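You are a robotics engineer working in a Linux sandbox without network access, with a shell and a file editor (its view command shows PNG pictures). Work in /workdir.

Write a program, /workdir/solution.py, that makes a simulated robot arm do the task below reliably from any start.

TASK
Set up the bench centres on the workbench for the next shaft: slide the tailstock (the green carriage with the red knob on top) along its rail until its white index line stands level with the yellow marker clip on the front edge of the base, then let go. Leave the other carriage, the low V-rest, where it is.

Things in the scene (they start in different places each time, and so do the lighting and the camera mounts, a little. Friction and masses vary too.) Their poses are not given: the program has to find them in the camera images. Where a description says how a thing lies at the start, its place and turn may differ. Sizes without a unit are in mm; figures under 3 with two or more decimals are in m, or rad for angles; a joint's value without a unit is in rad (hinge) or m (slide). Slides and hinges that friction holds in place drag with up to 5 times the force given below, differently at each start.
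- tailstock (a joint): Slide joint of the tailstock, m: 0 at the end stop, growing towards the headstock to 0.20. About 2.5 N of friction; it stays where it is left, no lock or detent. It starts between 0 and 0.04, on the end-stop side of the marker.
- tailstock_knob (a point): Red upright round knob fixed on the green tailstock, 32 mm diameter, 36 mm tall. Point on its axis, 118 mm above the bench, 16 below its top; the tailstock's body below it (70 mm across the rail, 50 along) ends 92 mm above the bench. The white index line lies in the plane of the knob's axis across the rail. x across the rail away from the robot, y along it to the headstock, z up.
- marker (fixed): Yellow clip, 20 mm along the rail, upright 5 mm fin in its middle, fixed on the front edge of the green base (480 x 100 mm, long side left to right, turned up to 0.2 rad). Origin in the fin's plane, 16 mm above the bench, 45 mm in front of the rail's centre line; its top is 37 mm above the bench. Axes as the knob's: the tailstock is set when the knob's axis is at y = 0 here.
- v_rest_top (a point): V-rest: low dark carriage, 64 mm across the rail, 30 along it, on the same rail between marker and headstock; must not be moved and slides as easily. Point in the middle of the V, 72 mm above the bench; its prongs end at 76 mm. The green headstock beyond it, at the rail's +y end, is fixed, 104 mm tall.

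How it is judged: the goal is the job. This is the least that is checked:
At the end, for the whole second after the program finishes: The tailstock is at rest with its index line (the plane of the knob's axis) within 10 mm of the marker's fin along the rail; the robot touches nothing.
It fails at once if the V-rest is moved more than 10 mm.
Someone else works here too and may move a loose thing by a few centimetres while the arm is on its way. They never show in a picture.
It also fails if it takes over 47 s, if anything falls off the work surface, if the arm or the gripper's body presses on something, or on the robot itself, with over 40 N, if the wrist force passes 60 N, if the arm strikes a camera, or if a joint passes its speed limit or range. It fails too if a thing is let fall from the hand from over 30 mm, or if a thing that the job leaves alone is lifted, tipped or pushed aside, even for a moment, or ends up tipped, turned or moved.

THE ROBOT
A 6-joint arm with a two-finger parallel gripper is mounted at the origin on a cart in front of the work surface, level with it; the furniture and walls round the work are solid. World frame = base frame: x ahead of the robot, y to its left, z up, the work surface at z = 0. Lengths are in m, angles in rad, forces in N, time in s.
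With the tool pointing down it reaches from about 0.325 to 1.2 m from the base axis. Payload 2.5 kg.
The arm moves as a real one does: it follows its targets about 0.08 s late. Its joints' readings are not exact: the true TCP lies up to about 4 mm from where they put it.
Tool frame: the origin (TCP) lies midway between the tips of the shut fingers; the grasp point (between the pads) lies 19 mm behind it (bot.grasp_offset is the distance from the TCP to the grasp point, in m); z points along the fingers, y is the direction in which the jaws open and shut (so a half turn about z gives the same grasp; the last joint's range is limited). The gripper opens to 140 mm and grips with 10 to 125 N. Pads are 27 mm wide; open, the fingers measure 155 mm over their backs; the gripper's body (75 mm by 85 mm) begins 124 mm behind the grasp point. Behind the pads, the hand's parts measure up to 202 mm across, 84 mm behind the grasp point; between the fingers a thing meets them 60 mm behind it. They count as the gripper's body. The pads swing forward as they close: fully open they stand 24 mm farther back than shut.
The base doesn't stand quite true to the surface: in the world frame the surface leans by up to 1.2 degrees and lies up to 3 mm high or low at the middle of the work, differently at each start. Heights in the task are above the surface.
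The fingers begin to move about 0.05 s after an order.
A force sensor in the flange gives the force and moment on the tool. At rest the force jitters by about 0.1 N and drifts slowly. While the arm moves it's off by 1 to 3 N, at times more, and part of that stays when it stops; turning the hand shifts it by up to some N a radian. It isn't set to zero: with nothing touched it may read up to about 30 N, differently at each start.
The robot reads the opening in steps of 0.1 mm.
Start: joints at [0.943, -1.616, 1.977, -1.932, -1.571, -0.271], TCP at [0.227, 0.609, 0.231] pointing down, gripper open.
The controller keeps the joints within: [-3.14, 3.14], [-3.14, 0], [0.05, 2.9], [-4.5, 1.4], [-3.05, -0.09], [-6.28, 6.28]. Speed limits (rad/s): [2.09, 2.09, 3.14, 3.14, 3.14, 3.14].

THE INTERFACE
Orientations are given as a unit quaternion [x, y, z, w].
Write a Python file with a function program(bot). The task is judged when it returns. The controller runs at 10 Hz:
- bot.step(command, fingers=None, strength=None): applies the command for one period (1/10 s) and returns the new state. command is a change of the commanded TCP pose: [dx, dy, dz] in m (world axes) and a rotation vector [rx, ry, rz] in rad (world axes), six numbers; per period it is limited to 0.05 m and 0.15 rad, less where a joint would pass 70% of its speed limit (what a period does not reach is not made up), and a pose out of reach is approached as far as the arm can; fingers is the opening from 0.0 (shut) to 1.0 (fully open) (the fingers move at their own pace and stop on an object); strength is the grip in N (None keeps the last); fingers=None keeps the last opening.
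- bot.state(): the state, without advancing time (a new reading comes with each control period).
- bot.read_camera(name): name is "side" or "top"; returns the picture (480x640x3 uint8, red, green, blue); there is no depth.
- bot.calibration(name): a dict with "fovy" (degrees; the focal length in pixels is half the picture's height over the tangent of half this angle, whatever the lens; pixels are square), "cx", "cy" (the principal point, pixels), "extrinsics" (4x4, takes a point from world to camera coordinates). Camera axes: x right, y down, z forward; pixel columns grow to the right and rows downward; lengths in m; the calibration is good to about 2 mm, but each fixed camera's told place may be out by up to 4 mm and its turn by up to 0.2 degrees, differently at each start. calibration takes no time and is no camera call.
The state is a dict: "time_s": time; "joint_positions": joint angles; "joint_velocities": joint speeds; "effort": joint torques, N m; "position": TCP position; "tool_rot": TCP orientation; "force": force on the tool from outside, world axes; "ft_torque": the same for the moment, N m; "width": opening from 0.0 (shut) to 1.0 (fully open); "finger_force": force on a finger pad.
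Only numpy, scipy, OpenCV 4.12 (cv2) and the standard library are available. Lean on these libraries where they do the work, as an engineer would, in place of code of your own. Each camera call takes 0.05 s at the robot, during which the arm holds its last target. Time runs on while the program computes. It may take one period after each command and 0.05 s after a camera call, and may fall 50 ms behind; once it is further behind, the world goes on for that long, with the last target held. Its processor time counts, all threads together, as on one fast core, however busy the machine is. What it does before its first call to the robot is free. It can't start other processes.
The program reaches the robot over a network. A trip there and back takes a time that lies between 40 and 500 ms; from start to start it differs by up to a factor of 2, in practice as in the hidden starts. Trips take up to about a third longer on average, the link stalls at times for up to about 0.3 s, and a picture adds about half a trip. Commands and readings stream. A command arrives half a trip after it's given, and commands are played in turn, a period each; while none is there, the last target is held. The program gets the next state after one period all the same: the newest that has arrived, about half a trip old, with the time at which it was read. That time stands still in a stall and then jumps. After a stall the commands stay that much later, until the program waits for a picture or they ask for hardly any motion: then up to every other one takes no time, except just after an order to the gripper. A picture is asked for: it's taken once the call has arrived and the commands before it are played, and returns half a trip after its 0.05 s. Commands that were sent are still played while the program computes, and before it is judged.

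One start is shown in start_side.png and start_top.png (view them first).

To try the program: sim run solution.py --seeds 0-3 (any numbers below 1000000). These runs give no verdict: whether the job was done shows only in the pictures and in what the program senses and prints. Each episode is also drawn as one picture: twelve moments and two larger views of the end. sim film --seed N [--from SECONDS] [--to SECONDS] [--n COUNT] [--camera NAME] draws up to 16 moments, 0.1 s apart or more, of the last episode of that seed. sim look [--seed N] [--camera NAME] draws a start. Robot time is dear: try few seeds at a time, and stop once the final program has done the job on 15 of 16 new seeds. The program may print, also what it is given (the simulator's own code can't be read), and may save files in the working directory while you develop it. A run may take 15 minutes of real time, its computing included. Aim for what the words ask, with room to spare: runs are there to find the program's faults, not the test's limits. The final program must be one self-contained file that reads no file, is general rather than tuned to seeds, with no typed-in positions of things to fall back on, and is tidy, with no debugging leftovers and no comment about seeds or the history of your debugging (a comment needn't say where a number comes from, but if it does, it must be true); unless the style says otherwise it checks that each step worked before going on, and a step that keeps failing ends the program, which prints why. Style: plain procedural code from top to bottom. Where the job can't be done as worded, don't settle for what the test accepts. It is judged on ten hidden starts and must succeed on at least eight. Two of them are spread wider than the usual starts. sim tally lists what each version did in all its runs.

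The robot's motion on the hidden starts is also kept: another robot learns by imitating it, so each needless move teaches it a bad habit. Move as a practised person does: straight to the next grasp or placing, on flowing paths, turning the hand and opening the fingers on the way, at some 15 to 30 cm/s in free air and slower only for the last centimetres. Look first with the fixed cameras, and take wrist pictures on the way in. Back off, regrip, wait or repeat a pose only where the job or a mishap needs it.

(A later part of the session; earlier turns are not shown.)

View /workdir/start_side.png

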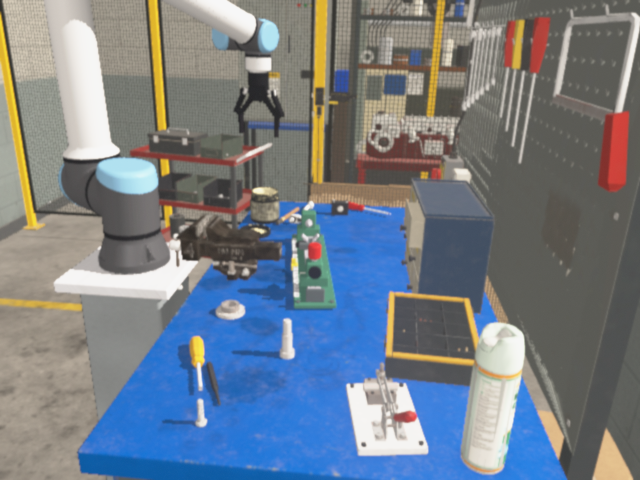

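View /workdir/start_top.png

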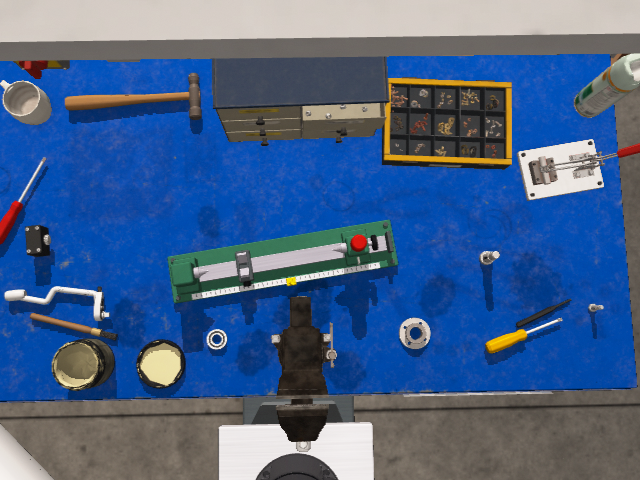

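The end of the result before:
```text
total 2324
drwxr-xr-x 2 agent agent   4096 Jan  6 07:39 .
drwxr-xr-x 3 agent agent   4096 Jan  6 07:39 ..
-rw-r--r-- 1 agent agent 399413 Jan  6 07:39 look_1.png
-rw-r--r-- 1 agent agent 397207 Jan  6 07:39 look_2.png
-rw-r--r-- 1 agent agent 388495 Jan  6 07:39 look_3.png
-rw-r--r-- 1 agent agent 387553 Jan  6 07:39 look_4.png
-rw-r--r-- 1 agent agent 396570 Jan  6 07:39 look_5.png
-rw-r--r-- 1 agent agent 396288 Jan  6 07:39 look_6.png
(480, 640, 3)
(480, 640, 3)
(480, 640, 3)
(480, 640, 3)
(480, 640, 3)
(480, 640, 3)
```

```bash
cd /workdir; mkdir -p im; for s in 1 2 3 4 5 6 7 8 9 10 11 12; do sim look --seed $s --camera top >/dev/null; f=$(ls -t pics/* | head -1); cp $f im/top_$s.png; done; ls pics; python3 -c "
import cv2,numpy as np
I=[cv2.imread(f'im/top_{i}.png') for i in range(1,13)]
cv2.imwrite('m.png',np.vstack([np.hstack(I[i:i+3]) for i in range(0,12,3)]))
cv2.imwrite('z.png',cv2.resize(cv2.imread('start_top.png')[200:320,160:420],None,fx=5,fy=5,interpolation=cv2.INTER_CUBIC))
"
```

View /workdir/m.png

View /workdir/z.png

```text
look_1.png
look_10.png
look_11.png
look_12.png
look_13.png
look_14.png
look_15.png
look_16.png
look_17.png
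look_18.png
look_2.png
look_3.png
look_4.png
look_5.png
look_6.png
look_7.png
look_8.png
look_9.png
```

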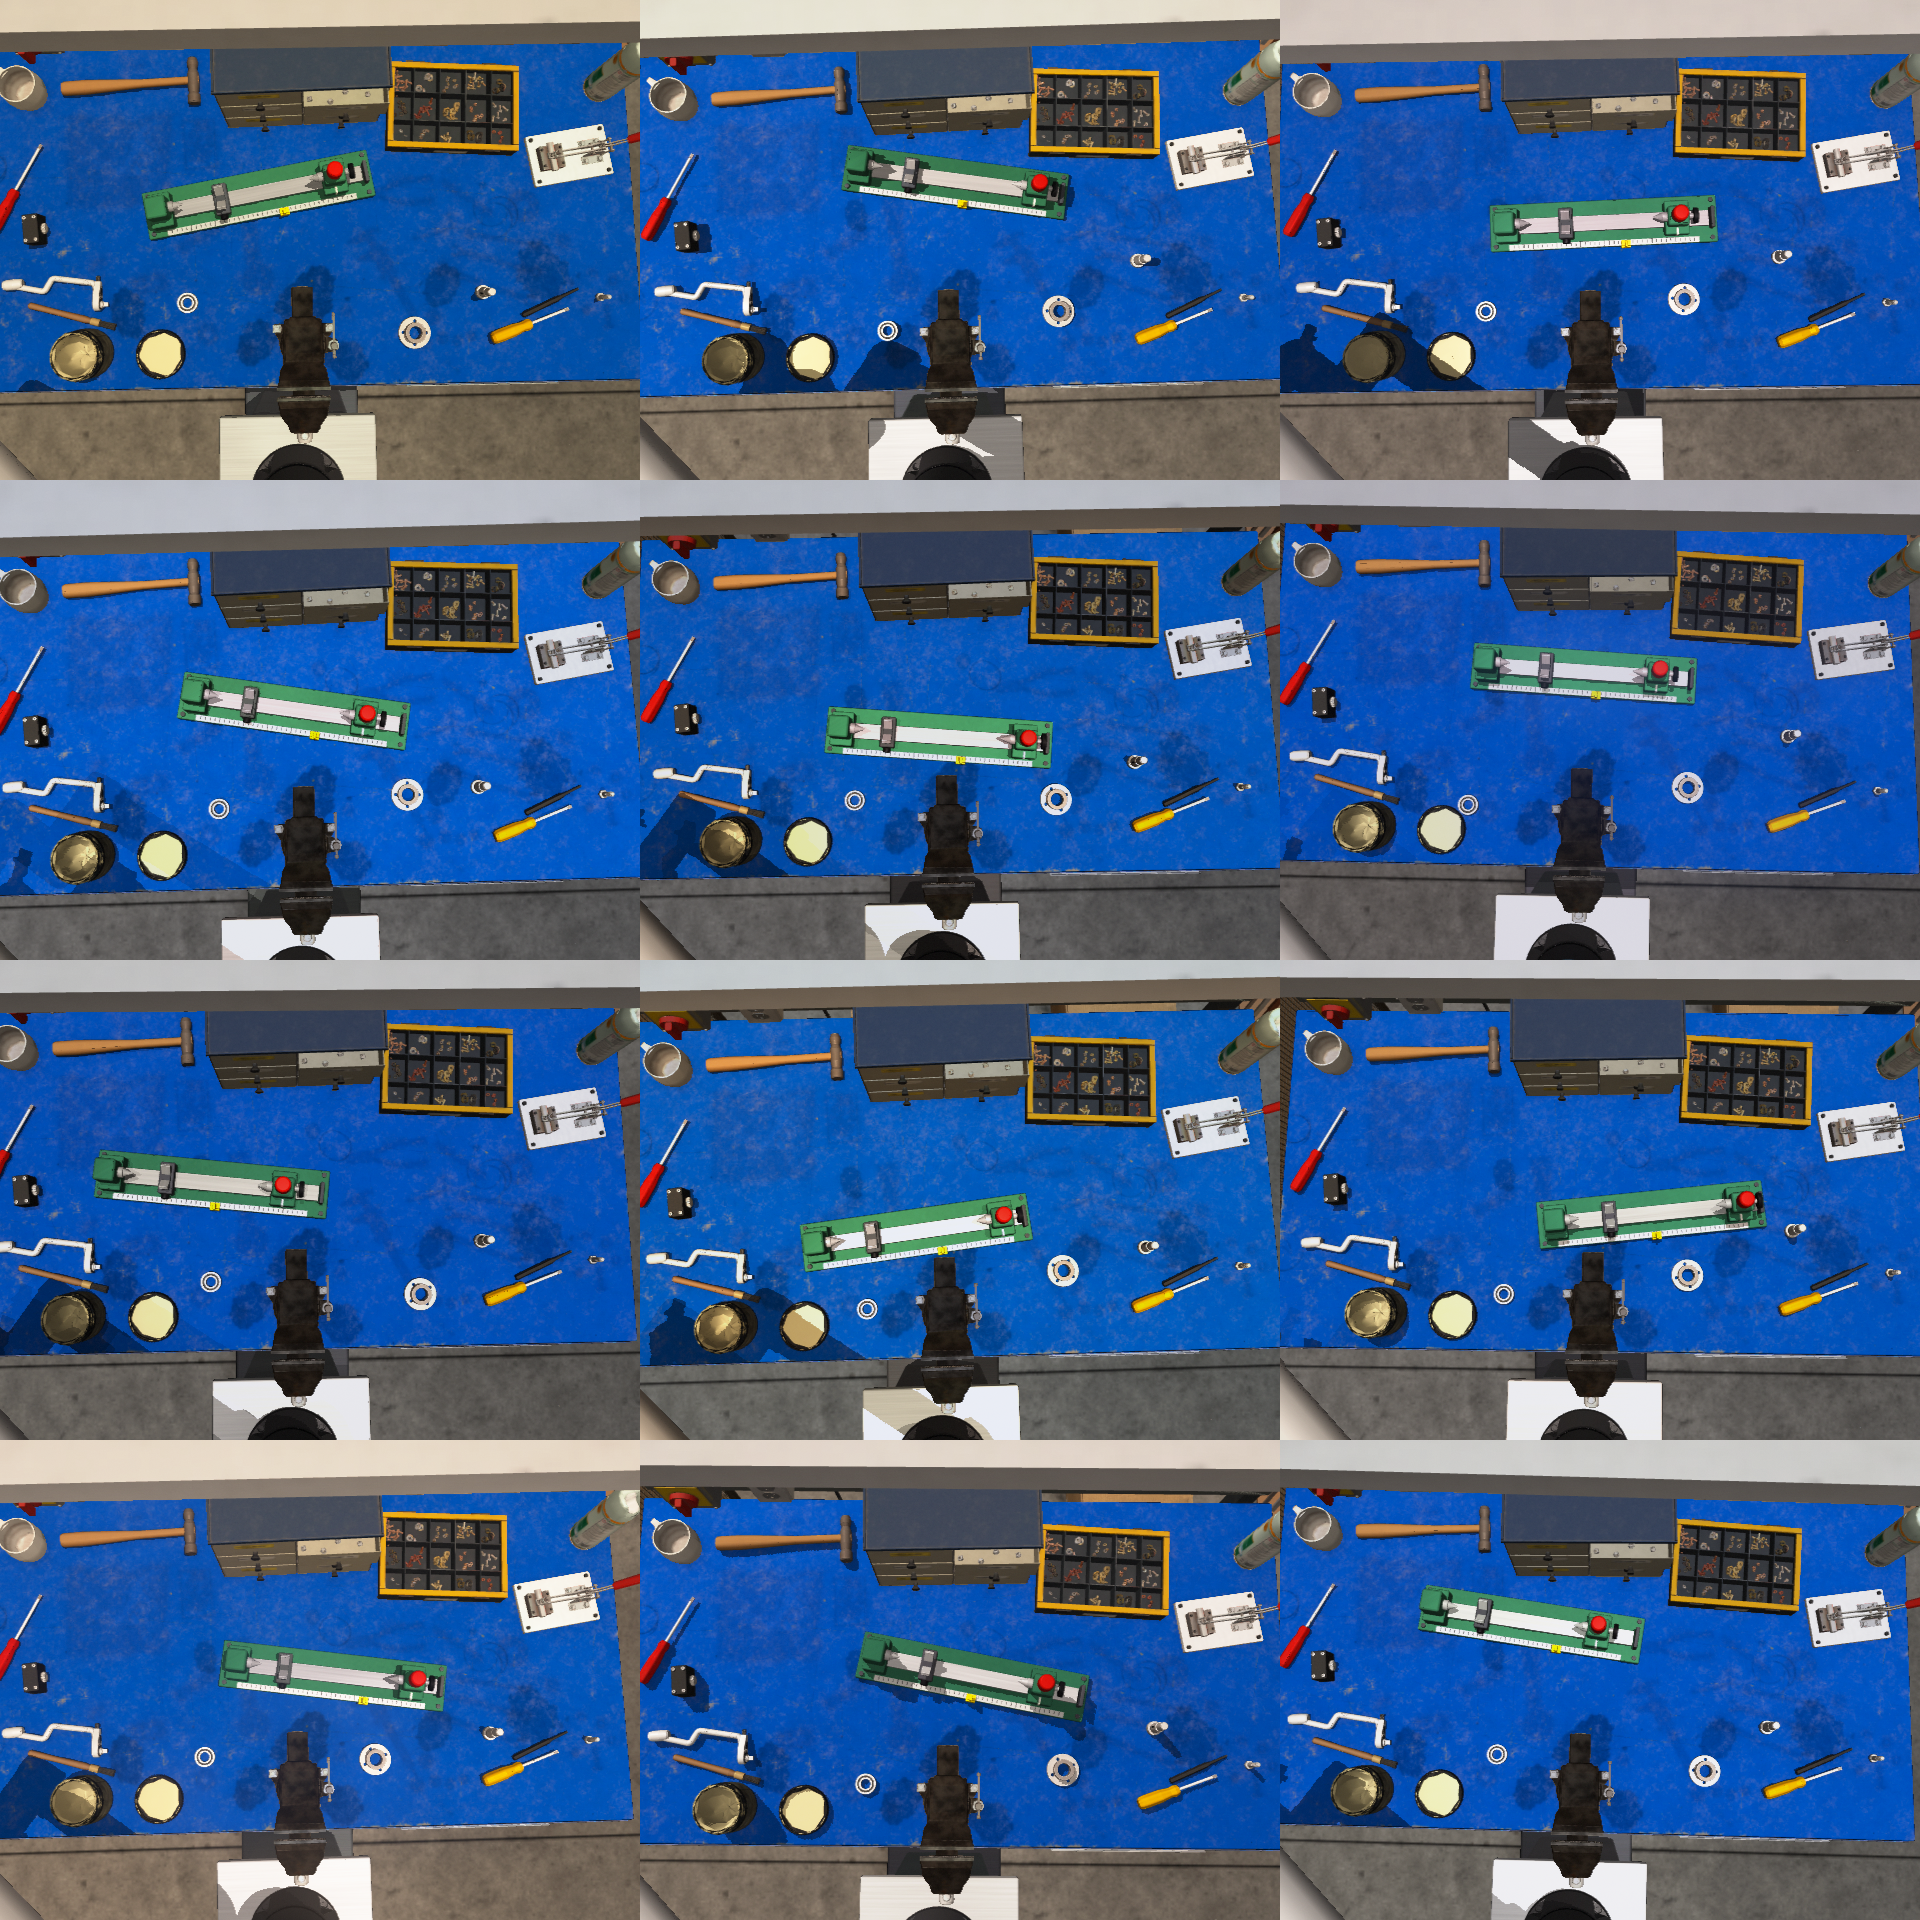

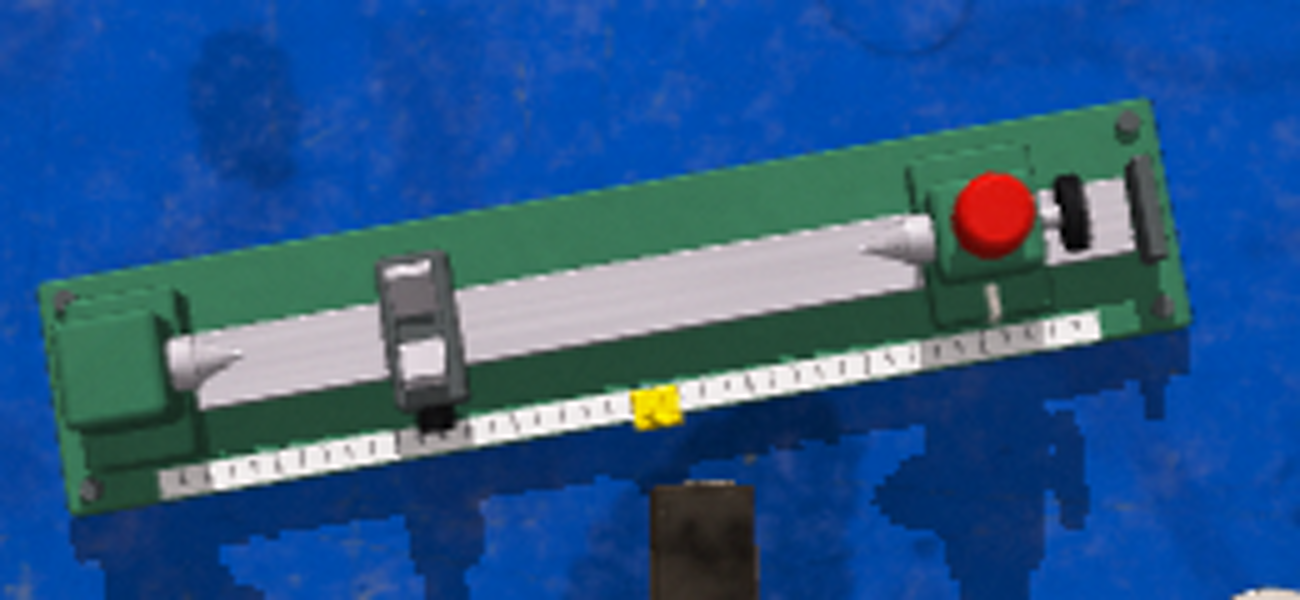

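```bash
cd /workdir; cat > solution.py <<'E'
"""Slide the tailstock of the bench centres along its rail to the yellow marker.

The knob is gripped across the rail with the hand leaning back towards the end
stop, so that the top camera still sees the knob while it is held.
"""
import cv2
import numpy as np
from scipy.spatial.transform import Rotation, Slerp

PERIOD = 0.1
UP = np.array([0.0, 0.0, 1.0])

# The bench centres (m).
BASE_LENGTH = 0.48
BASE_TOP = 0.016
MARKER_HEIGHT = 0.024        # about the middle of what the camera sees of the clip
MARKER_TO_RAIL = 0.045
KNOB_RADIUS = 0.016
KNOB_BOTTOM = 0.098
KNOB_TOP = 0.134

# The hand.
FULL_OPENING = 0.140
OPENING = 0.070
GRIP = 20.0                  # N
GRASP_HEIGHT = 0.129
LEAN = np.radians(30)        # away from the top camera's line of sight

ZOOM = 3                     # pictures are enlarged to find edges between pixels


class Failure(Exception):
    """A step that cannot be completed."""


# ------------------------------------------------------------------ seeing

def camera_centre(calibration):
    return np.linalg.inv(calibration["extrinsics"])[:3, 3]


def to_world(pixels, height, calibration):
    """Where the rays through pixels of the enlarged picture meet a level plane."""
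    focal = 240 / np.tan(np.radians(calibration["fovy"]) / 2)
    pixels = (np.reshape(pixels, (-1, 2)) + 0.5) / ZOOM - 0.5
    flat = (pixels - [calibration["cx"], calibration["cy"]]) / focal
    rays = np.column_stack([flat, np.ones(len(flat))]) @ np.asarray(calibration["extrinsics"])[:3, :3]
    centre = camera_centre(calibration)
    return centre + rays * ((height - centre[2]) / rays[:, 2:])


def look(bot):
    """The top picture, enlarged, in hue, saturation and value."""
    picture = cv2.resize(bot.read_camera("top"), None, fx=ZOOM, fy=ZOOM)
    return cv2.cvtColor(picture, cv2.COLOR_RGB2HSV)


def outlines(mask, height, calibration):
    """Outlines of the mask's patches on a level plane, with their areas, largest first."""
    contours, _ = cv2.findContours(mask, cv2.RETR_EXTERNAL, cv2.CHAIN_APPROX_NONE)
    found = [to_world(c, height, calibration) for c in contours if len(c) > 8 * ZOOM]
    areas = [cv2.contourArea(o[:, :2].astype(np.float32)) for o in found]
    return sorted(zip(areas, found), key=lambda pair: -pair[0])


def find_rail(hsv, calibration):
    """The middle of the base and the unit vectors along and across its rail."""
    green = cv2.inRange(hsv, (55, 70, 25), (88, 255, 255))
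    green = cv2.morphologyEx(green, cv2.MORPH_OPEN, np.ones((ZOOM, ZOOM), np.uint8))
    green = cv2.morphologyEx(green, cv2.MORPH_CLOSE, np.ones((5 * ZOOM, 5 * ZOOM), np.uint8))
    for _, outline in outlines(green, BASE_TOP, calibration):
        box = cv2.minAreaRect(outline[:, :2].astype(np.float32))
        if abs(max(box[1]) - BASE_LENGTH) < 0.05:
            break
    else:
        raise Failure("the green base is not in the top picture")
    middle = np.append(box[0], BASE_TOP)
    angle = np.radians(box[2] if box[1][0] > box[1][1] else box[2] + 90)
    along = np.array([np.cos(angle), np.sin(angle), 0.0]) * np.sign(np.sin(angle))

    # The long back edge is plain green against the bench and gives the exact direction.
    offsets = outline - middle
    back = (offsets @ np.cross(along, UP) > 0.04) & (np.abs(offsets @ along) < 0.21)
    line = cv2.fitLine(outline[back, :2].astype(np.float32), cv2.DIST_WELSCH, 0.001, 1e-4, 1e-4).ravel()
    along = np.array([line[0], line[1], 0.0]) * np.sign(line[1])
    return middle, along, np.cross(along, UP)


def extent_middle(outline, rail):
    """The middle of an outline's extent along and across the rail."""
    axes = np.array([rail[1], rail[2], UP])
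    local = outline @ axes.T
    return np.percentile(local, [5, 95], axis=0).mean(axis=0) @ axes


def find_marker(hsv, calibration, rail):
    middle, along, across = rail
    yellow = cv2.inRange(hsv, (20, 130, 70), (38, 255, 255))
    for area, outline in outlines(yellow, MARKER_HEIGHT, calibration):
        point = extent_middle(outline, rail)
        on_front_edge = abs((point - middle) @ across + MARKER_TO_RAIL) < 0.02
        if 1e-4 < area < 1e-3 and on_front_edge and abs((point - middle) @ along) < BASE_LENGTH / 2:
            return point
    raise Failure("the yellow marker is not in the top picture")


def find_knob(hsv, calibration, rail):
    """The knob's axis at grasp height, or None if the knob is hidden.

    Its place along the rail comes from the edge that faces the headstock, which
    the hand leaves in view. Its place across the rail needs a free view.
    """
    middle, along, across = rail
    red = cv2.inRange(hsv, (0, 150, 50), (10, 255, 255)) | cv2.inRange(hsv, (170, 150, 50), (180, 255, 255))
    half_height = (KNOB_TOP + KNOB_BOTTOM) / 2
    for area, outline in outlines(red, half_height, calibration):
        point = extent_middle(outline, rail)
        on_rail = abs((point - middle) @ across) < 0.025 and abs((point - middle) @ along) < BASE_LENGTH / 2
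        if 2e-4 < area < 1.6e-3 and on_rail:
            # Seen at a slant, the top or the bottom rim reaches beyond the radius.
            sight = point - camera_centre(calibration)
            overhang = abs(sight @ along / sight[2]) * (KNOB_TOP - half_height)
            axis = (outline @ along).max() - KNOB_RADIUS - overhang
            return axis * along + (point @ across) * across + GRASP_HEIGHT * UP
    return None


# ------------------------------------------------------------------ moving

def progress(length, speed, speed_up, slow_down):
    """Share of a path done after each period, with soft ramps of the given durations."""
    duration = max(length / speed + (speed_up + slow_down) / 2, 0.4)
    squeeze = min(1.0, duration / (speed_up + slow_down))
    count = int(np.ceil(duration / PERIOD))
    times = (np.arange(count) + 0.5) * duration / count
    ramp = np.minimum(times / speed_up, (duration - times) / slow_down) / squeeze
    speeds = np.sin(np.pi / 2 * np.minimum(ramp, 1.0)) ** 2
    return np.cumsum(speeds) / speeds.sum()


def command(bot, hand, position, rotation=None, opening=None):
    """One period towards a pose; hand keeps the commanded pose."""
    rotation = hand["rotation"] if rotation is None else rotation
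    change = np.concatenate([position - hand["position"], (rotation * hand["rotation"].inv()).as_rotvec()])
    hand.update(position=position, rotation=rotation)
    return bot.step(change, None if opening is None else opening / FULL_OPENING, GRIP)


def sweep(bot, hand, controls, rotation, opening, speed=0.28, slow_down=1.2):
    """Follow a cubic Bezier curve from where the hand is, turning it on the way."""
    t = np.linspace(0, 1, 300)[:, None]
    first, second, end = controls
    curve = (1 - t) ** 3 * hand["position"] + 3 * t * (1 - t) * ((1 - t) * first + t * second) + t ** 3 * end
    run = np.append(0, np.cumsum(np.linalg.norm(np.diff(curve, axis=0), axis=1)))
    turn = Slerp([0, 1], Rotation.concatenate([hand["rotation"], rotation]))
    for share in progress(run[-1], speed, 0.6, slow_down):
        position = np.array([np.interp(share * run[-1], run, column) for column in curve.T])
        turned = np.sin(np.pi / 2 * min(share / 0.9, 1.0)) ** 2
        command(bot, hand, position, turn(turned), opening)


def program(bot):
    cal = bot.calibration("top")
    state = bot.state()
    hand = {"position": np.array(state["position"]), "rotation": Rotation.from_quat(state["tool_rot"])}
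    hsv = look(bot)
    rail = find_rail(hsv, cal)
    _, along, across = rail
    marker = find_marker(hsv, cal, rail)
    knob = find_knob(hsv, cal, rail)
    print(rail, marker, knob)
    sight = marker + GRASP_HEIGHT * UP - camera_centre(cal)
    lean = LEAN + max(0, np.arctan2(sight @ along, -sight[2]))
    pointing = np.sin(lean) * along - np.cos(lean) * UP
    rotation = Rotation.from_matrix(np.column_stack([np.cross(across, pointing), across, pointing]))
    grasp = knob + bot.grasp_offset * pointing
    start = hand["position"]
    first = start + (grasp - start) * [0.6, 0.4, 0]
    sweep(bot, hand, (first, grasp + 0.13 * UP + 0.06 * along, grasp), rotation, OPENING)
    k2 = find_knob(look(bot), cal, rail); print("at grasp", k2 - knob)
    for i in range(2): command(bot, hand, hand["position"])
    for i in range(15): command(bot, hand, hand["position"], opening=0.0)
    d = (marker - k2) @ along
    p = hand["position"]
    for s in progress(d, 0.15, 0.5, 0.7): command(bot, hand, p + s * d * along)
    print("err", (find_knob(look(bot), cal, rail) - marker) @ along)
    for i in range(8): command(bot, hand, hand["position"], opening=OPENING)
    p = hand["position"]
    for s in progress(0.08, 0.2, 0.4, 0.4): command(bot, hand, p + s * 0.08 * (-pointing))
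    print("err", (find_knob(look(bot), cal, rail) - marker) @ along)
E
cat > wrap.txt <<'E'

_inner = program
class _P:
    def __init__(s,b): s.b=b; s.log=[]; s.pics=[]; s.grasp_offset=b.grasp_offset
    def step(s,c,fingers=None,strength=None):
        r=s.b.step(c,fingers,strength); s.log.append((np.array(c),fingers,r)); return r
    def state(s): return s.b.state()
    def calibration(s,n): return s.b.calibration(n)
    def read_camera(s,n):
        p=s.b.read_camera(n); s.pics.append((len(s.log),p)); return p
def program(bot):
    import pickle
    p=_P(bot)
    try: _inner(p)
    finally:
        name="log/%d.pkl"%(int(p.pics[0][1].sum())%100000); print(name)
        pickle.dump((p.log,p.pics,bot.calibration("top")),open(name,"wb"))
E
mkdir -p log; cat > off.py <<'E'
import solution as S, pickle, cv2, numpy as np, glob, time
cal=pickle.load(open('cap_58233.pkl','rb'))['top'][1]
class B:
    def read_camera(s,n): return s.im
b=B()
for f in sorted(glob.glob('im/top_*.png')):
    b.im=cv2.imread(f)[...,::-1].copy(); t=time.process_time()
    h=S.look(b); r=S.find_rail(h,cal); m=S.find_marker(h,cal,r); k=S.find_knob(h,cal,r)
    print(f,r[0].round(3),np.degrees(np.arctan2(r[1][0],r[1][1])).round(2),(1e3*np.array([(k-m)@r[2],(k-r[0])@r[2],(m-k)@r[1],(k-r[0])@r[1]])).round(1),round(time.process_time()-t,3))
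E
python3 off.py
```

```text
im/top_1.png [0.635 0.101 0.016] -11.42 [  45.9   -1.3  114.5 -161.8] 0.095
im/top_10.png [ 0.548 -0.055  0.016] 6.43 [  45.9    0.5   96.4 -165. ] 0.028
im/top_11.png [ 0.547 -0.054  0.016] 11.14 [  49.4    3.4  138.6 -144.6] 0.029
im/top_12.png [0.659 0.119 0.016] 8.91 [  46.6    0.8   83.3 -147.5] 0.018
im/top_2.png [ 0.662 -0.018  0.016] 7.58 [  46.3    0.6  147.  -168.7] 0.028
im/top_3.png [ 0.574 -0.036  0.016] -2.88 [  44.8   -0.9  106.7 -151.1] 0.018
im/top_4.png [0.559 0.026 0.016] 7.9 [  47.8    1.7   97.5 -148.2] 0.018
im/top_5.png [0.503 0.015 0.016] 3.83 [  46.3    1.4  129.1 -178. ] 0.018
im/top_6.png [0.639 0.006 0.016] 3.92 [  45.9   -0.   125.1 -154.3] 0.018
im/top_7.png [0.573 0.202 0.016] 5.33 [  46.    -1.1  143.4 -160.3] 0.018
im/top_8.png [0.472 0.062 0.016] -8.25 [  47.3    1.6  128.9 -178.1] 0.027
im/top_9.png [ 0.51  -0.135  0.016] -5.88 [  47.3    1.8  173.  -179.1] 0.019
```

```bash
cd /workdir; cat > show.py <<'E'
import pickle,sys,numpy as np,cv2
np.set_printoptions(precision=1,suppress=True,linewidth=160)
log,pics,cal=pickle.load(open(sys.argv[1],'rb'))
a=int(sys.argv[2]) if len(sys.argv)>2 else 0
c=np.zeros(3); marks=[i for i,_ in pics]; f0=log[marks[1]][2]['force']; p0=log[0][2]['position']
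for i,(cm,f,r) in enumerate(log):
    c+=cm[:3]
    if i>=a: print(i,'*' if i in marks else ' ','%.2f'%r['time_s'],(c+p0)*1e3,r['position']*1e3,'F',r['force']-f0,f and round(f,2),'w %.1f ff %.1f'%(r['width']*140,r['finger_force']))
cv2.imwrite('z.png',np.vstack([cv2.resize(p[110:330,120:480,::-1],None,fx=3,fy=3) for _,p in pics[1:]]))
E
cat solution.py wrap.txt > dev.py; sim run dev.py --seeds 1; python3 show.py $(ls -t log/*|head -1) 30
```

```text
seed 1: ran (11.34 s)
  peaks (forces smoothed over 0.04 s; joint_speed as a share of its limit): {'wrist_N': 23.91, 'joint_speed': 0.37}
  printed:
    (array([0.60363019, 0.07748067, 0.016     ]), array([-0.17688735,  0.98423111, -0.        ]), array([ 0.98423111,  0.17688735, -0.        ])) [0.56650689 0.0239278  0.024     ] [ 0.63463538 -0.0787497   0.129     ]
    at grasp [3.98380944e-05 1.34433510e-04 0.00000000e+00]
    err 0.0001315491548254358
    err 0.0002532101834882773
    log/87012.pkl
seed 1 drawn, picture: /workdir/pics/film_2_1.png
1 run
30   3.34 [620.5 -29.  159.2] [596.2  31.  188.8] F [-0.6 -0.4 -0.6] 0.5 w 70.1 ff 0.0
31   3.43 [625.5 -43.1 147.9] [605.1  10.1 180.6] F [ 0.9 -0.8  1.1] 0.5 w 70.1 ff 0.0
32   3.53 [628.9 -53.6 137.2] [613.5 -10.5 170.5] F [-1.9 -0.6 -0.1] 0.5 w 70.1 ff 0.0
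33   3.64 [631.  -60.7 128. ] [620.8 -29.5 158.5] F [ 1.4 -0.7 -1.3] 0.5 w 70.1 ff 0.0
34   3.74 [632.1 -65.1 121. ] [625.6 -43.5 147.3] F [ 1.3 -0.3  0.1] 0.5 w 70.1 ff 0.0
35   3.84 [632.6 -67.6 116.4] [628.9 -53.7 136.8] F [ 0.2 -0.2 -0.3] 0.5 w 70.1 ff 0.0
36   3.93 [632.9 -68.8 113.9] [630.8 -60.2 128.5] F [-0.6 -0.3 -1.5] 0.5 w 70.1 ff 0.0
37   4.03 [632.9 -69.3 112.9] [631.9 -64.5 121.9] F [-0.8 -0.3 -0.7] 0.5 w 70.1 ff 0.0
38   4.14 [632.9 -69.3 112.8] [632.5 -67.5 116.4] F [0.5 0.2 0.1] 0.5 w 70.1 ff 0.0
39 * 4.62 [632.9 -69.3 112.8] [632.9 -69.3 112.8] F [0. 0. 0.] None w 70.1 ff 0.0
40   4.71 [632.9 -69.3 112.8] [632.9 -69.3 112.8] F [-0.  -0.3  0.1] None w 70.1 ff 0.0
41   4.82 [632.9 -69.3 112.8] [632.9 -69.3 112.8] F [ 0.1  0.4 -0.1] 0.0 w 70.1 ff 0.0
42   4.92 [632.9 -69.3 112.8] [632.9 -69.3 112.8] F [ 0.2  0.1 -0.2] 0.0 w 70.1 ff 0.0
43   5.02 [632.9 -69.3 112.8] [632.9 -69.3 112.8] F [-0.1  0.2 -0.1] 0.0 w 60.1 ff 0.0
44   5.10 [632.9 -69.3 112.8] [632.9 -69.3 112.8] F [-0.1  0.4 -0.4] 0.0 w 39.3 ff 0.0
45   5.22 [632.9 -69.3 112.8] [632.4 -69.5 112.9] F [-9.7 -3.4  9.7] 0.0 w 30.3 ff 21.5
46   5.32 [632.9 -69.3 112.8] [632.5 -69.5 112.9] F [-9.4 -3.5  9.9] 0.0 w 30.3 ff 21.5
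47   5.42 [632.9 -69.3 112.8] [632.4 -69.5 113. ] F [-9.3 -3.3  9.4] 0.0 w 30.3 ff 21.5
48   5.51 [632.9 -69.3 112.8] [632.4 -69.5 112.9] F [-9.3 -3.4  9.5] 0.0 w 30.3 ff 21.5
49   5.62 [632.9 -69.3 112.8] [632.5 -69.5 113. ] F [-9.5 -3.4  9.6] 0.0 w 30.3 ff 21.5
50   5.71 [632.9 -69.3 112.8] [632.4 -69.5 112.9] F [-9.4 -3.4  9.5] 0.0 w 30.3 ff 21.5
51   5.81 [632.9 -69.3 112.8] [632.4 -69.5 112.9] F [-9.6 -3.4  9.5] 0.0 w 30.3 ff 21.5
52   5.92 [632.9 -69.3 112.8] [632.4 -69.5 113. ] F [-9.5 -3.8  9.5] 0.0 w 30.3 ff 21.5
53   6.02 [632.9 -69.3 112.8] [632.4 -69.5 112.9] F [-9.4 -3.2  9.4] 0.0 w 30.3 ff 21.5
54   6.11 [632.9 -69.3 112.8] [632.5 -69.5 113. ] F [-9.6 -3.4  9.7] 0.0 w 30.3 ff 21.5
55   6.19 [632.9 -69.3 112.8] [632.4 -69.5 112.9] F [-9.3 -3.5  9.4] 0.0 w 30.3 ff 21.5
56   6.29 [632.9 -69.  112.8] [632.4 -69.5 112.9] F [-9.5 -3.2  9.5] None w 30.3 ff 21.5
57   6.42 [632.4 -66.2 112.8] [632.4 -69.5 112.9] F [-9.4 -3.5  9.5] None w 30.3 ff 21.5
58   6.52 [631.2 -59.5 112.8] [632.4 -69.4 112.9] F [-9.6 -4.4  9.5] None w 30.3 ff 21.5
59   6.61 [629.2 -48.6 112.8] [632.4 -69.1 113. ] F [ -9.3 -12.4   8.6] None w 30.3 ff 21.6
60   6.72 [626.8 -34.9 112.8] [632.  -66.3 113. ] F [-10.4 -14.5   8.2] None w 30.3 ff 21.6
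61   6.81 [624.2 -20.6 112.8] [630.8 -60.1 113. ] F [-10.4 -13.6   7.5] None w 30.3 ff 21.6
62   6.90 [621.6  -6.3 112.8] [629.1 -50.5 113. ] F [-11.  -14.3   8.6] None w 30.3 ff 21.7
63   7.00 [619.1   7.6 112.8] [626.6 -37.2 112.9] F [-12.1 -13.8   8.9] None w 30.3 ff 21.6
64   7.12 [616.9  19.9 112.8] [623.6 -20.6 112.9] F [-13.5 -12.1  10.6] None w 30.3 ff 21.7
65   7.22 [615.1  29.7 112.8] [621.   -6.4 112.9] F [-13.1 -13.1  10.1] None w 30.3 ff 21.8
66   7.32 [613.9  36.5 112.8] [618.5   7.3 112.9] F [-14.1 -14.2  11.7] None w 30.3 ff 21.8
67   7.42 [613.2  40.3 112.8] [616.3  19.5 112.9] F [-14.  -12.8  12.3] None w 30.3 ff 21.9
68   7.48 [613.   41.7 112.8] [615.1  26.2 112.9] F [-13.7 -12.   13.1] None w 30.3 ff 21.9
69   7.58 [613.   41.9 112.8] [613.7  33.8 112.9] F [-14.3 -12.1  13. ] None w 30.3 ff 21.9
70 * 8.07 [613.   41.9 112.8] [612.4  41.2 112.9] F [-14.6 -12.8  14.1] 0.5 w 30.3 ff 22.0
71   8.16 [613.   41.9 112.8] [612.4  41.2 112.9] F [-14.4 -12.5  13.9] 0.5 w 30.3 ff 22.0
72   8.28 [613.   41.9 112.8] [612.8  41.7 112.9] F [ 0.  -0.2  0.3] 0.5 w 44.4 ff 0.0
73   8.37 [613.   41.9 112.8] [613.   41.8 112.9] F [-0.1 -0.6  0.5] 0.5 w 65.1 ff 0.0
74   8.48 [613.   41.9 112.8] [613.   41.9 112.8] F [ 0.2 -0.6  0. ] 0.5 w 69.9 ff 0.0
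75   8.58 [613.   41.9 112.8] [612.9  41.9 112.8] F [ 0.  -0.5  0.2] 0.5 w 69.9 ff 0.0
76   8.68 [613.   41.9 112.8] [613.   41.9 112.8] F [ 0.1 -0.5  0.3] 0.5 w 69.9 ff 0.0
77   8.78 [613.   41.9 112.8] [612.9  41.9 112.8] F [-0.1 -0.5  0.2] 0.5 w 69.9 ff 0.0
78   8.88 [613.   41.5 113.5] [613.   41.9 112.8] F [-0.  -0.5  0.3] None w 69.9 ff 0.0
79   8.95 [613.6  38.4 118.8] [612.9  41.9 112.8] F [ 0.2 -0.5  0.2] None w 69.9 ff 0.0
80   9.08 [614.8  31.5 130.7] [613.   41.8 113. ] F [ 0.1 -0.5  0.1] None w 69.9 ff 0.0
81   9.17 [616.6  21.8 147.2] [612.9  41.3 113.8] F [-0.2 -0.1 -0.9] None w 69.9 ff 0.0
82   9.27 [618.3  12.1 163.8] [613.3  38.5 118.7] F [ 0.   1.3 -2. ] None w 69.9 ff 0.0
83   9.38 [619.6   5.2 175.7] [614.7  30.7 132. ] F [-1.2  0.3 -1.2] None w 69.9 ff 0.0
84   9.46 [620.1   2.1 181. ] [616.1  23.7 143.9] F [-0.2  0.9 -1.1] None w 69.9 ff 0.0
85   9.58 [620.2   1.7 181.6] [618.5  11.9 164. ] F [-0.1  0.5  1.8] None w 69.9 ff 0.0
```

View /workdir/z.png

View /workdir/pics/film_2_1.png

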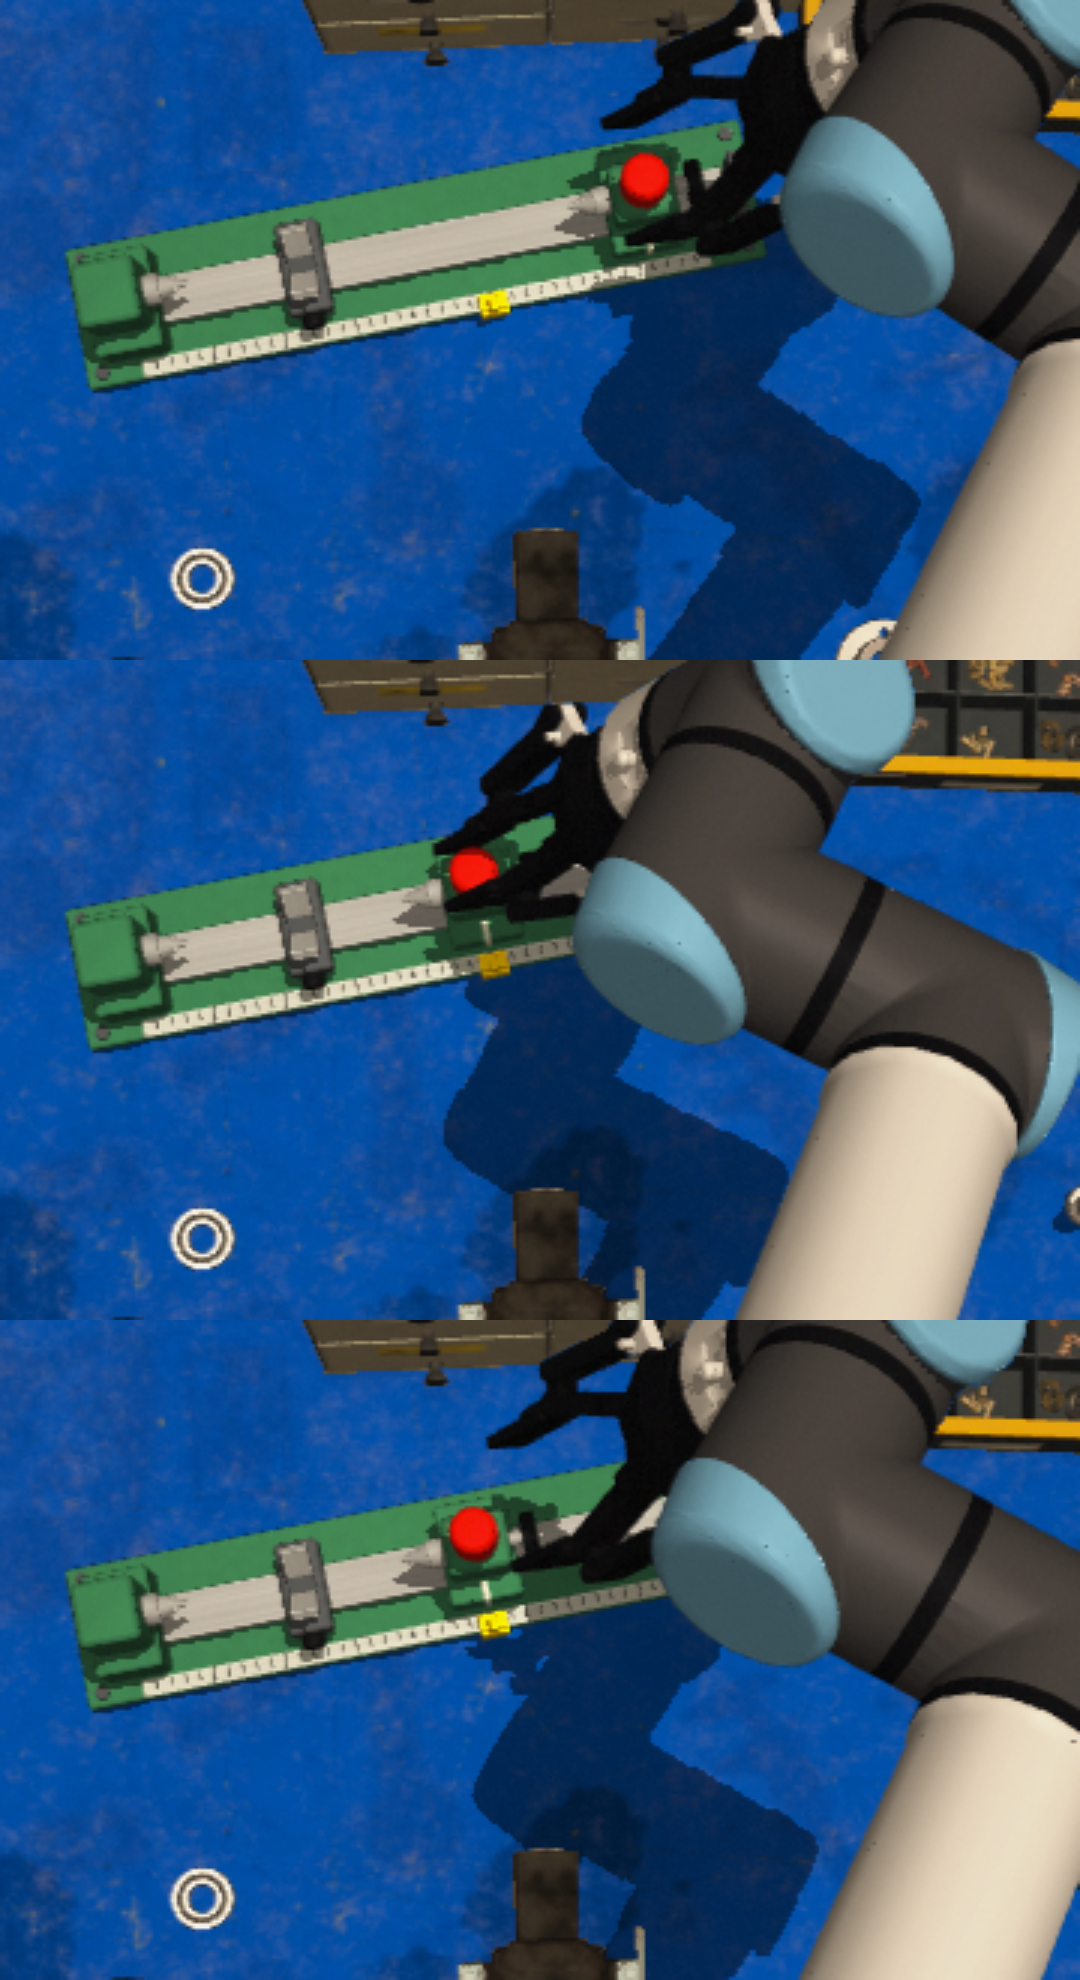

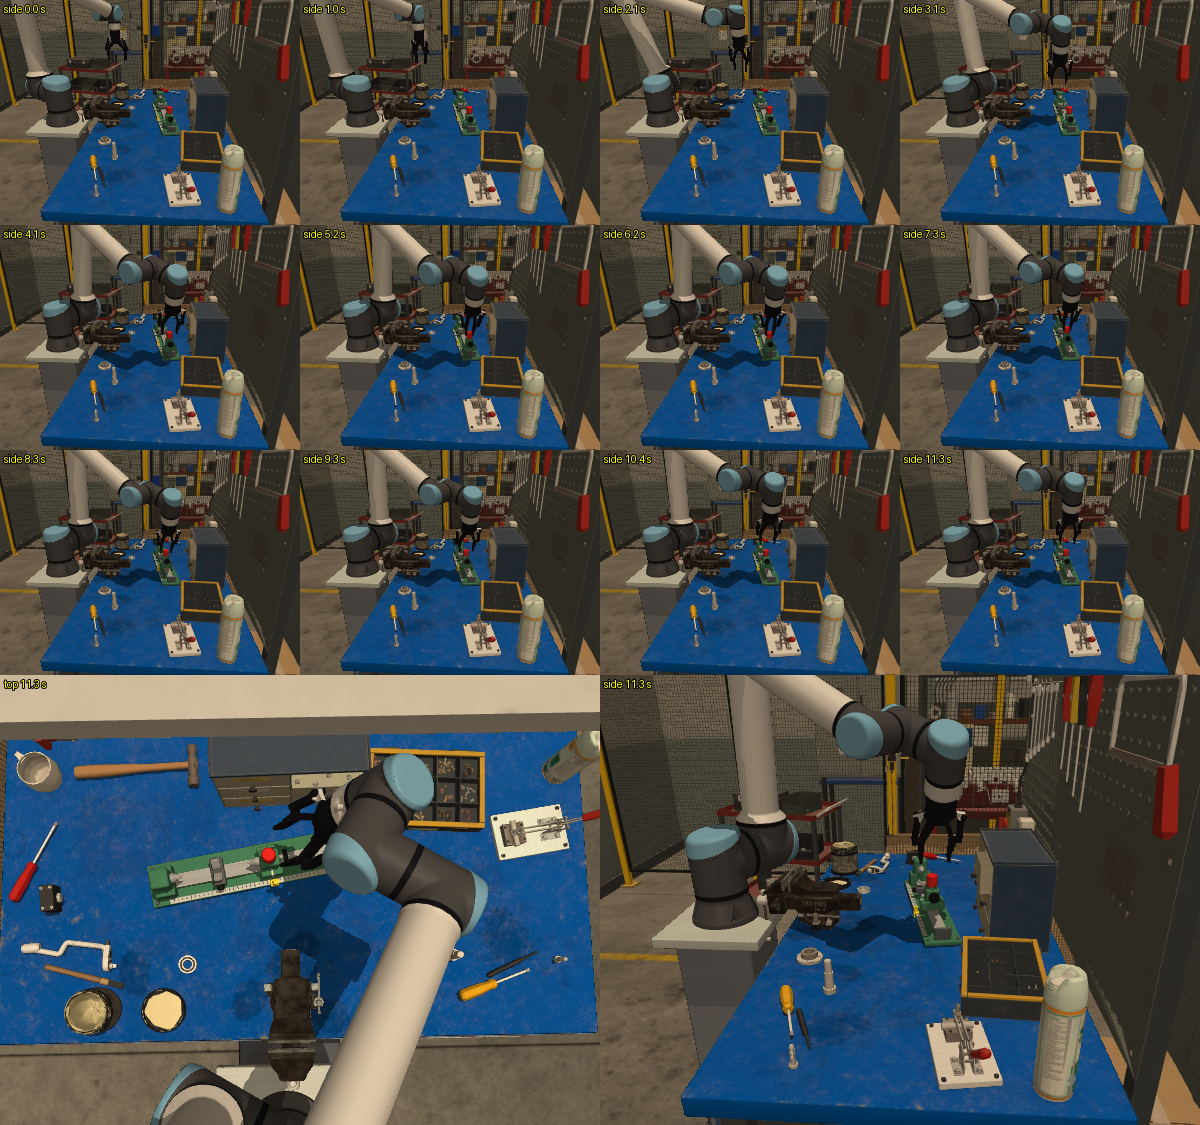

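```bash
cd /workdir; cat > tri.py <<'E'
import pickle,numpy as np,cv2
d=pickle.load(open('cap_58233.pkl','rb'))
def P(n):
    c=d[n][1]; f=240/np.tan(np.radians(c['fovy'])/2)
    return np.array([[f,0,c['cx']],[0,f,c['cy']],[0,0,1]])@c['extrinsics'][:3]
def tri(a,b):
    X=cv2.triangulatePoints(P('top'),P('side'),np.array(a,float),np.array(b,float)).ravel(); return (X[:3]/X[3]).round(3)
print('cab top front right',tri((387,102),(425,215)),'left',tri((215,107),(411,181)))
print('knob',tri((358.3,242),(314,245)))
print('vise tail',tri((301,297),(281,243)), 'jaw',tri((330,402),(190,222)))
import solution as S
S.ZOOM=1
print(S.to_world([(341,140),(264,143)],0.05,d['top'][1]),S.to_world([(341,132),(262,124)],0.12,d['top'][1]))
cv2.imwrite('z.png',np.vstack([cv2.resize(d['top'][0][40:180,190:490,::-1],None,fx=4,fy=4),cv2.resize(d['side'][0][170:320,200:500,::-1],None,fx=4,fy=4)]))
E
python3 tri.py
```

View /workdir/z.png

```text
cab top front right [ 0.777 -0.153  0.203] left [0.772 0.166 0.203]
knob [ 0.523 -0.104  0.112]
vise tail [0.42  0.008 0.076] jaw [ 0.216 -0.051  0.155]
[[ 0.74361351 -0.07275861  0.05      ]
 [ 0.73695651  0.0870652   0.05      ]] [[ 0.74087915 -0.07040358  0.12      ]
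 [ 0.75689373  0.08563608  0.12      ]]
```

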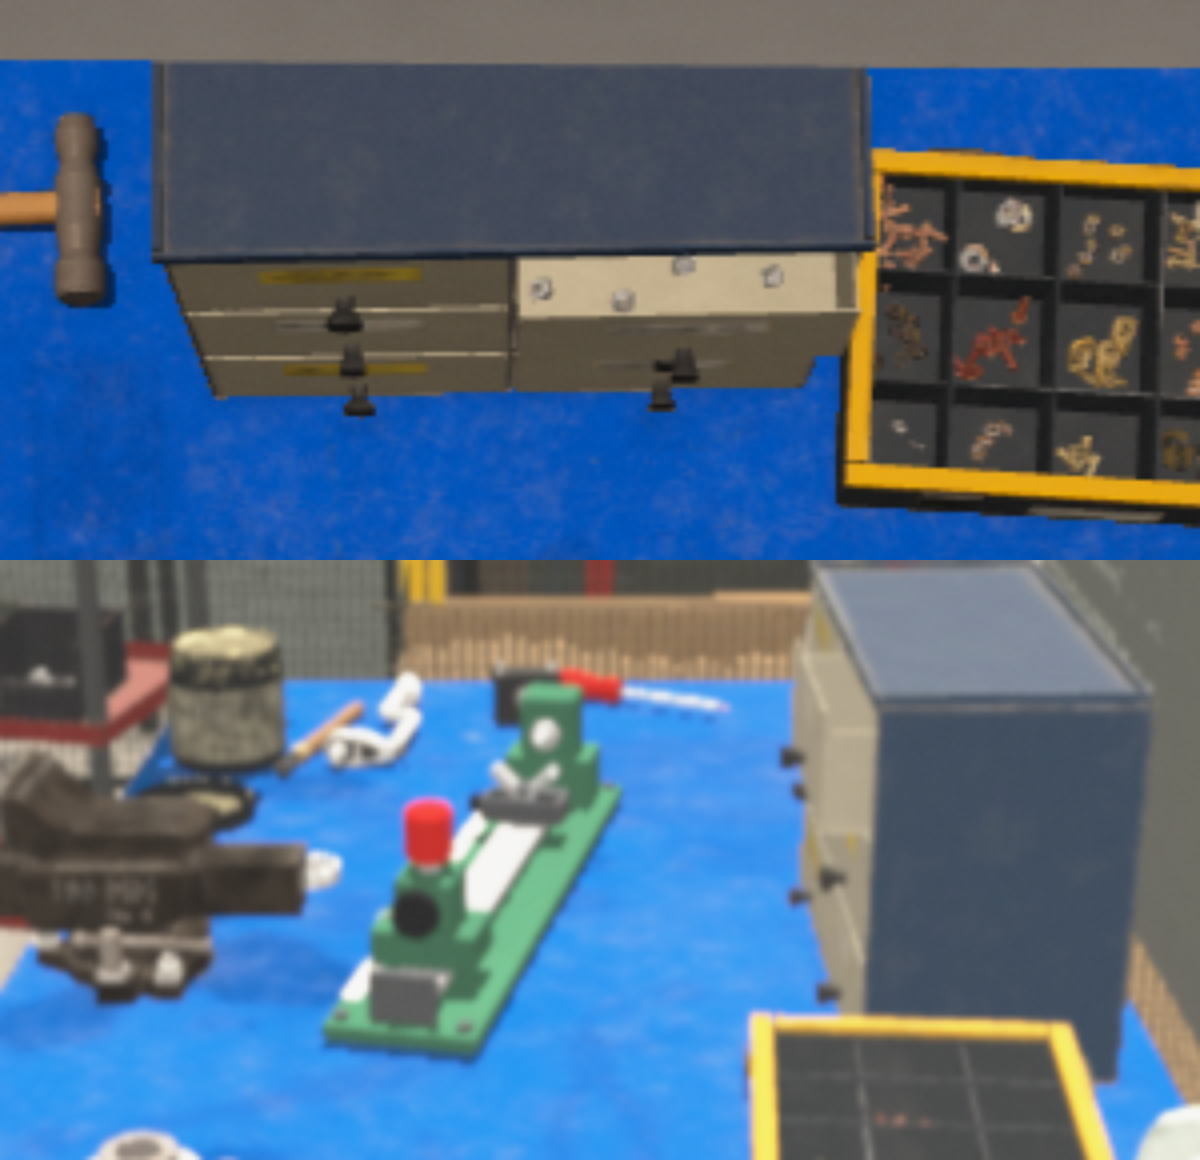

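```bash
cd /workdir; time for s in $(seq 13 110); do f=$(sim look --seed $s --camera top | awk '{print $2}'); mv $f im/top_$s.png; done
cat > off.py <<'E'
import solution as S, pickle, cv2, numpy as np, glob, time
cal=pickle.load(open('cap_58233.pkl','rb'))['top'][1]
class B:
    def read_camera(s,n): return s.im
b=B(); R=[]
ref=cv2.imread('start_top.png'); T=cv2.cvtColor(ref[85:160,300:480],cv2.COLOR_BGR2GRAY)
for i in range(1,111):
    im=cv2.imread(f'im/top_{i}.png'); b.im=im[...,::-1].copy()
    loc=cv2.minMaxLoc(cv2.matchTemplate(cv2.cvtColor(im,cv2.COLOR_BGR2GRAY),T,cv2.TM_CCOEFF_NORMED))[3]
    sh=np.array([loc[1]-85,loc[0]-300,0])*0.002
    try:
        h=S.look(b); r=S.find_rail(h,cal); m=S.find_marker(h,cal,r); k=S.find_knob(h,cal,r)
        R.append([i,*(1e3*(r[0]+sh)[:2]),*(1e3*(k+sh)[:2]),np.degrees(np.arctan2(r[1][0],r[1][1])),*(1e3*np.array([(k-m)@r[2],(k-r[0])@r[2],(m-k)@r[1],(k-r[0])@r[1]])),cv2.cvtColor(im,cv2.COLOR_BGR2GRAY).mean()])
    except Exception as e: print(i,repr(e))
R=np.array(R); np.set_printoptions(precision=1,suppress=True,linewidth=150)
print('seed bx by kx ky yaw k-m k-c dist kalong bright'); print(R.min(0));print(R.max(0));print(R.std(0))
for c in (3,4,6,10): o=R[np.argsort(R[:,c])]; print(c);print(o[:3]);print(o[-5:])
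E
python3 off.py
```

```text
seed bx by kx ky yaw k-m k-c dist kalong bright
[   1.   467.9 -139.8  485.8 -303.5  -11.6   44.    -2.1   68.7 -183.7   79.2]
[ 110.   662.7  198.7  670.8   38.3   11.7   50.8    4.9  176.  -138.1  104.2]
[31.8 44.9 77.2 42.3 79.2  6.5  1.4  1.4 25.8 11.   5.4]
3
[[  36.   487.8   -7.5  485.8 -179.2    1.6   48.2    2.8  133.2 -171.6   87.7]
 [  75.   474.9  102.1  487.4  -45.2   -4.1   47.     2.   126.6 -147.8   94.3]
 [   5.   501.2   27.4  490.7 -150.3    3.8   46.3    1.4  129.1 -178.    87.8]]
[[   1.   605.3  109.   636.1  -49.9  -11.4   45.9   -1.3  114.5 -161.8   91.4]
 [  12.   662.7  135.2  640.7  -10.6    8.9   46.6    0.8   83.3 -147.5   93.7]
 [  97.   612.   125.7  645.9  -39.7  -10.9   48.3    2.2  147.5 -168.8   92.6]
 [  14.   620.9  129.1  652.6  -30.9   -9.9   49.7    3.7  126.  -163.1   94.5]
 [ 107.   648.   119.8  670.8  -51.4   -6.8   48.1    2.4   99.3 -172.7   85.1]]
4
[[  43.   578.5 -139.8  603.4 -303.5   -9.2   44.4   -1.4  104.6 -165.6   97.2]
 [  67.   628.1 -113.7  612.7 -287.2    4.9   45.    -0.7  130.9 -174.2   94.8]
 [   9.   505.8  -99.   526.  -277.    -5.9   47.3    1.8  173.  -179.1   87.8]]
[[  68.   581.8  172.5  587.8   13.7   -1.6   46.9    1.5  131.  -158.9  103.7]
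 [  19.   540.1  198.7  515.2   29.5    8.7   46.     1.1  143.5 -171.    90.1]
 [  87.   610.9  186.9  608.    29.6    0.6   45.1   -1.2   87.6 -157.4   97.5]
 [  78.   549.7  194.7  570.5   34.8   -7.3   46.4    0.3  123.1 -161.3   94.4]
 [   7.   548.9  197.8  533.    38.3    5.3   46.    -1.1  143.4 -160.3   85.7]]
6
[[  76.   494.9   96.1  508.1  -77.1   -5.1   44.    -2.1  118.2 -173.7   94.3]
 [  43.   578.5 -139.8  603.4 -303.5   -9.2   44.4   -1.4  104.6 -165.6   97.2]
 [  77.   561.    79.3  549.6  -85.7    3.7   44.5   -0.8  116.1 -165.3   95.9]]
[[  38.   572.3    9.3  584.7 -155.1   -3.2   49.5    3.1   88.8 -164.9   85.3]
 [  14.   620.9  129.1  652.6  -30.9   -9.9   49.7    3.7  126.  -163.1   94.5]
 [ 109.   608.3  161.2  598.7   -2.8    4.7   49.7    3.7   95.5 -164.2   88.3]
 [  15.   627.3   45.9  602.4 -116.8    9.7   49.7    3.    95.3 -164.6   88.5]
 [ 100.   650.1   97.8  624.8  -58.6   11.    50.8    4.9  122.7 -158.3   94.3]]
10
[[  46.   565.5  -26.6  577.4 -189.5   -3.8   47.5    1.1   90.3 -163.3   79.2]
 [  55.   586.4  106.7  574.   -76.6    5.    49.3    3.7  160.8 -183.7   80.6]
 [  47.   610.8  118.5  591.9  -42.2    7.    47.5    0.9  104.5 -161.8   82.5]]
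[[  56.   544.   -28.4  562.5 -185.    -6.8   45.3   -0.1   97.1 -157.7  102.3]
 [  10.   536.5  -65.3  518.5 -229.3    6.4   45.9    0.5   96.4 -165.   103.1]
 [  68.   581.8  172.5  587.8   13.7   -1.6   46.9    1.5  131.  -158.9  103.7]
 [  90.   534.8  -43.2  525.5 -210.3    2.9   45.4   -0.7   97.2 -167.4  104. ]
 [  52.   587.8   -8.5  556.9 -177.7   10.8   47.     1.2  168.4 -172.   104.2]]

real	2m51.795s
user	0m2.302s
sys	0m0.589s
```

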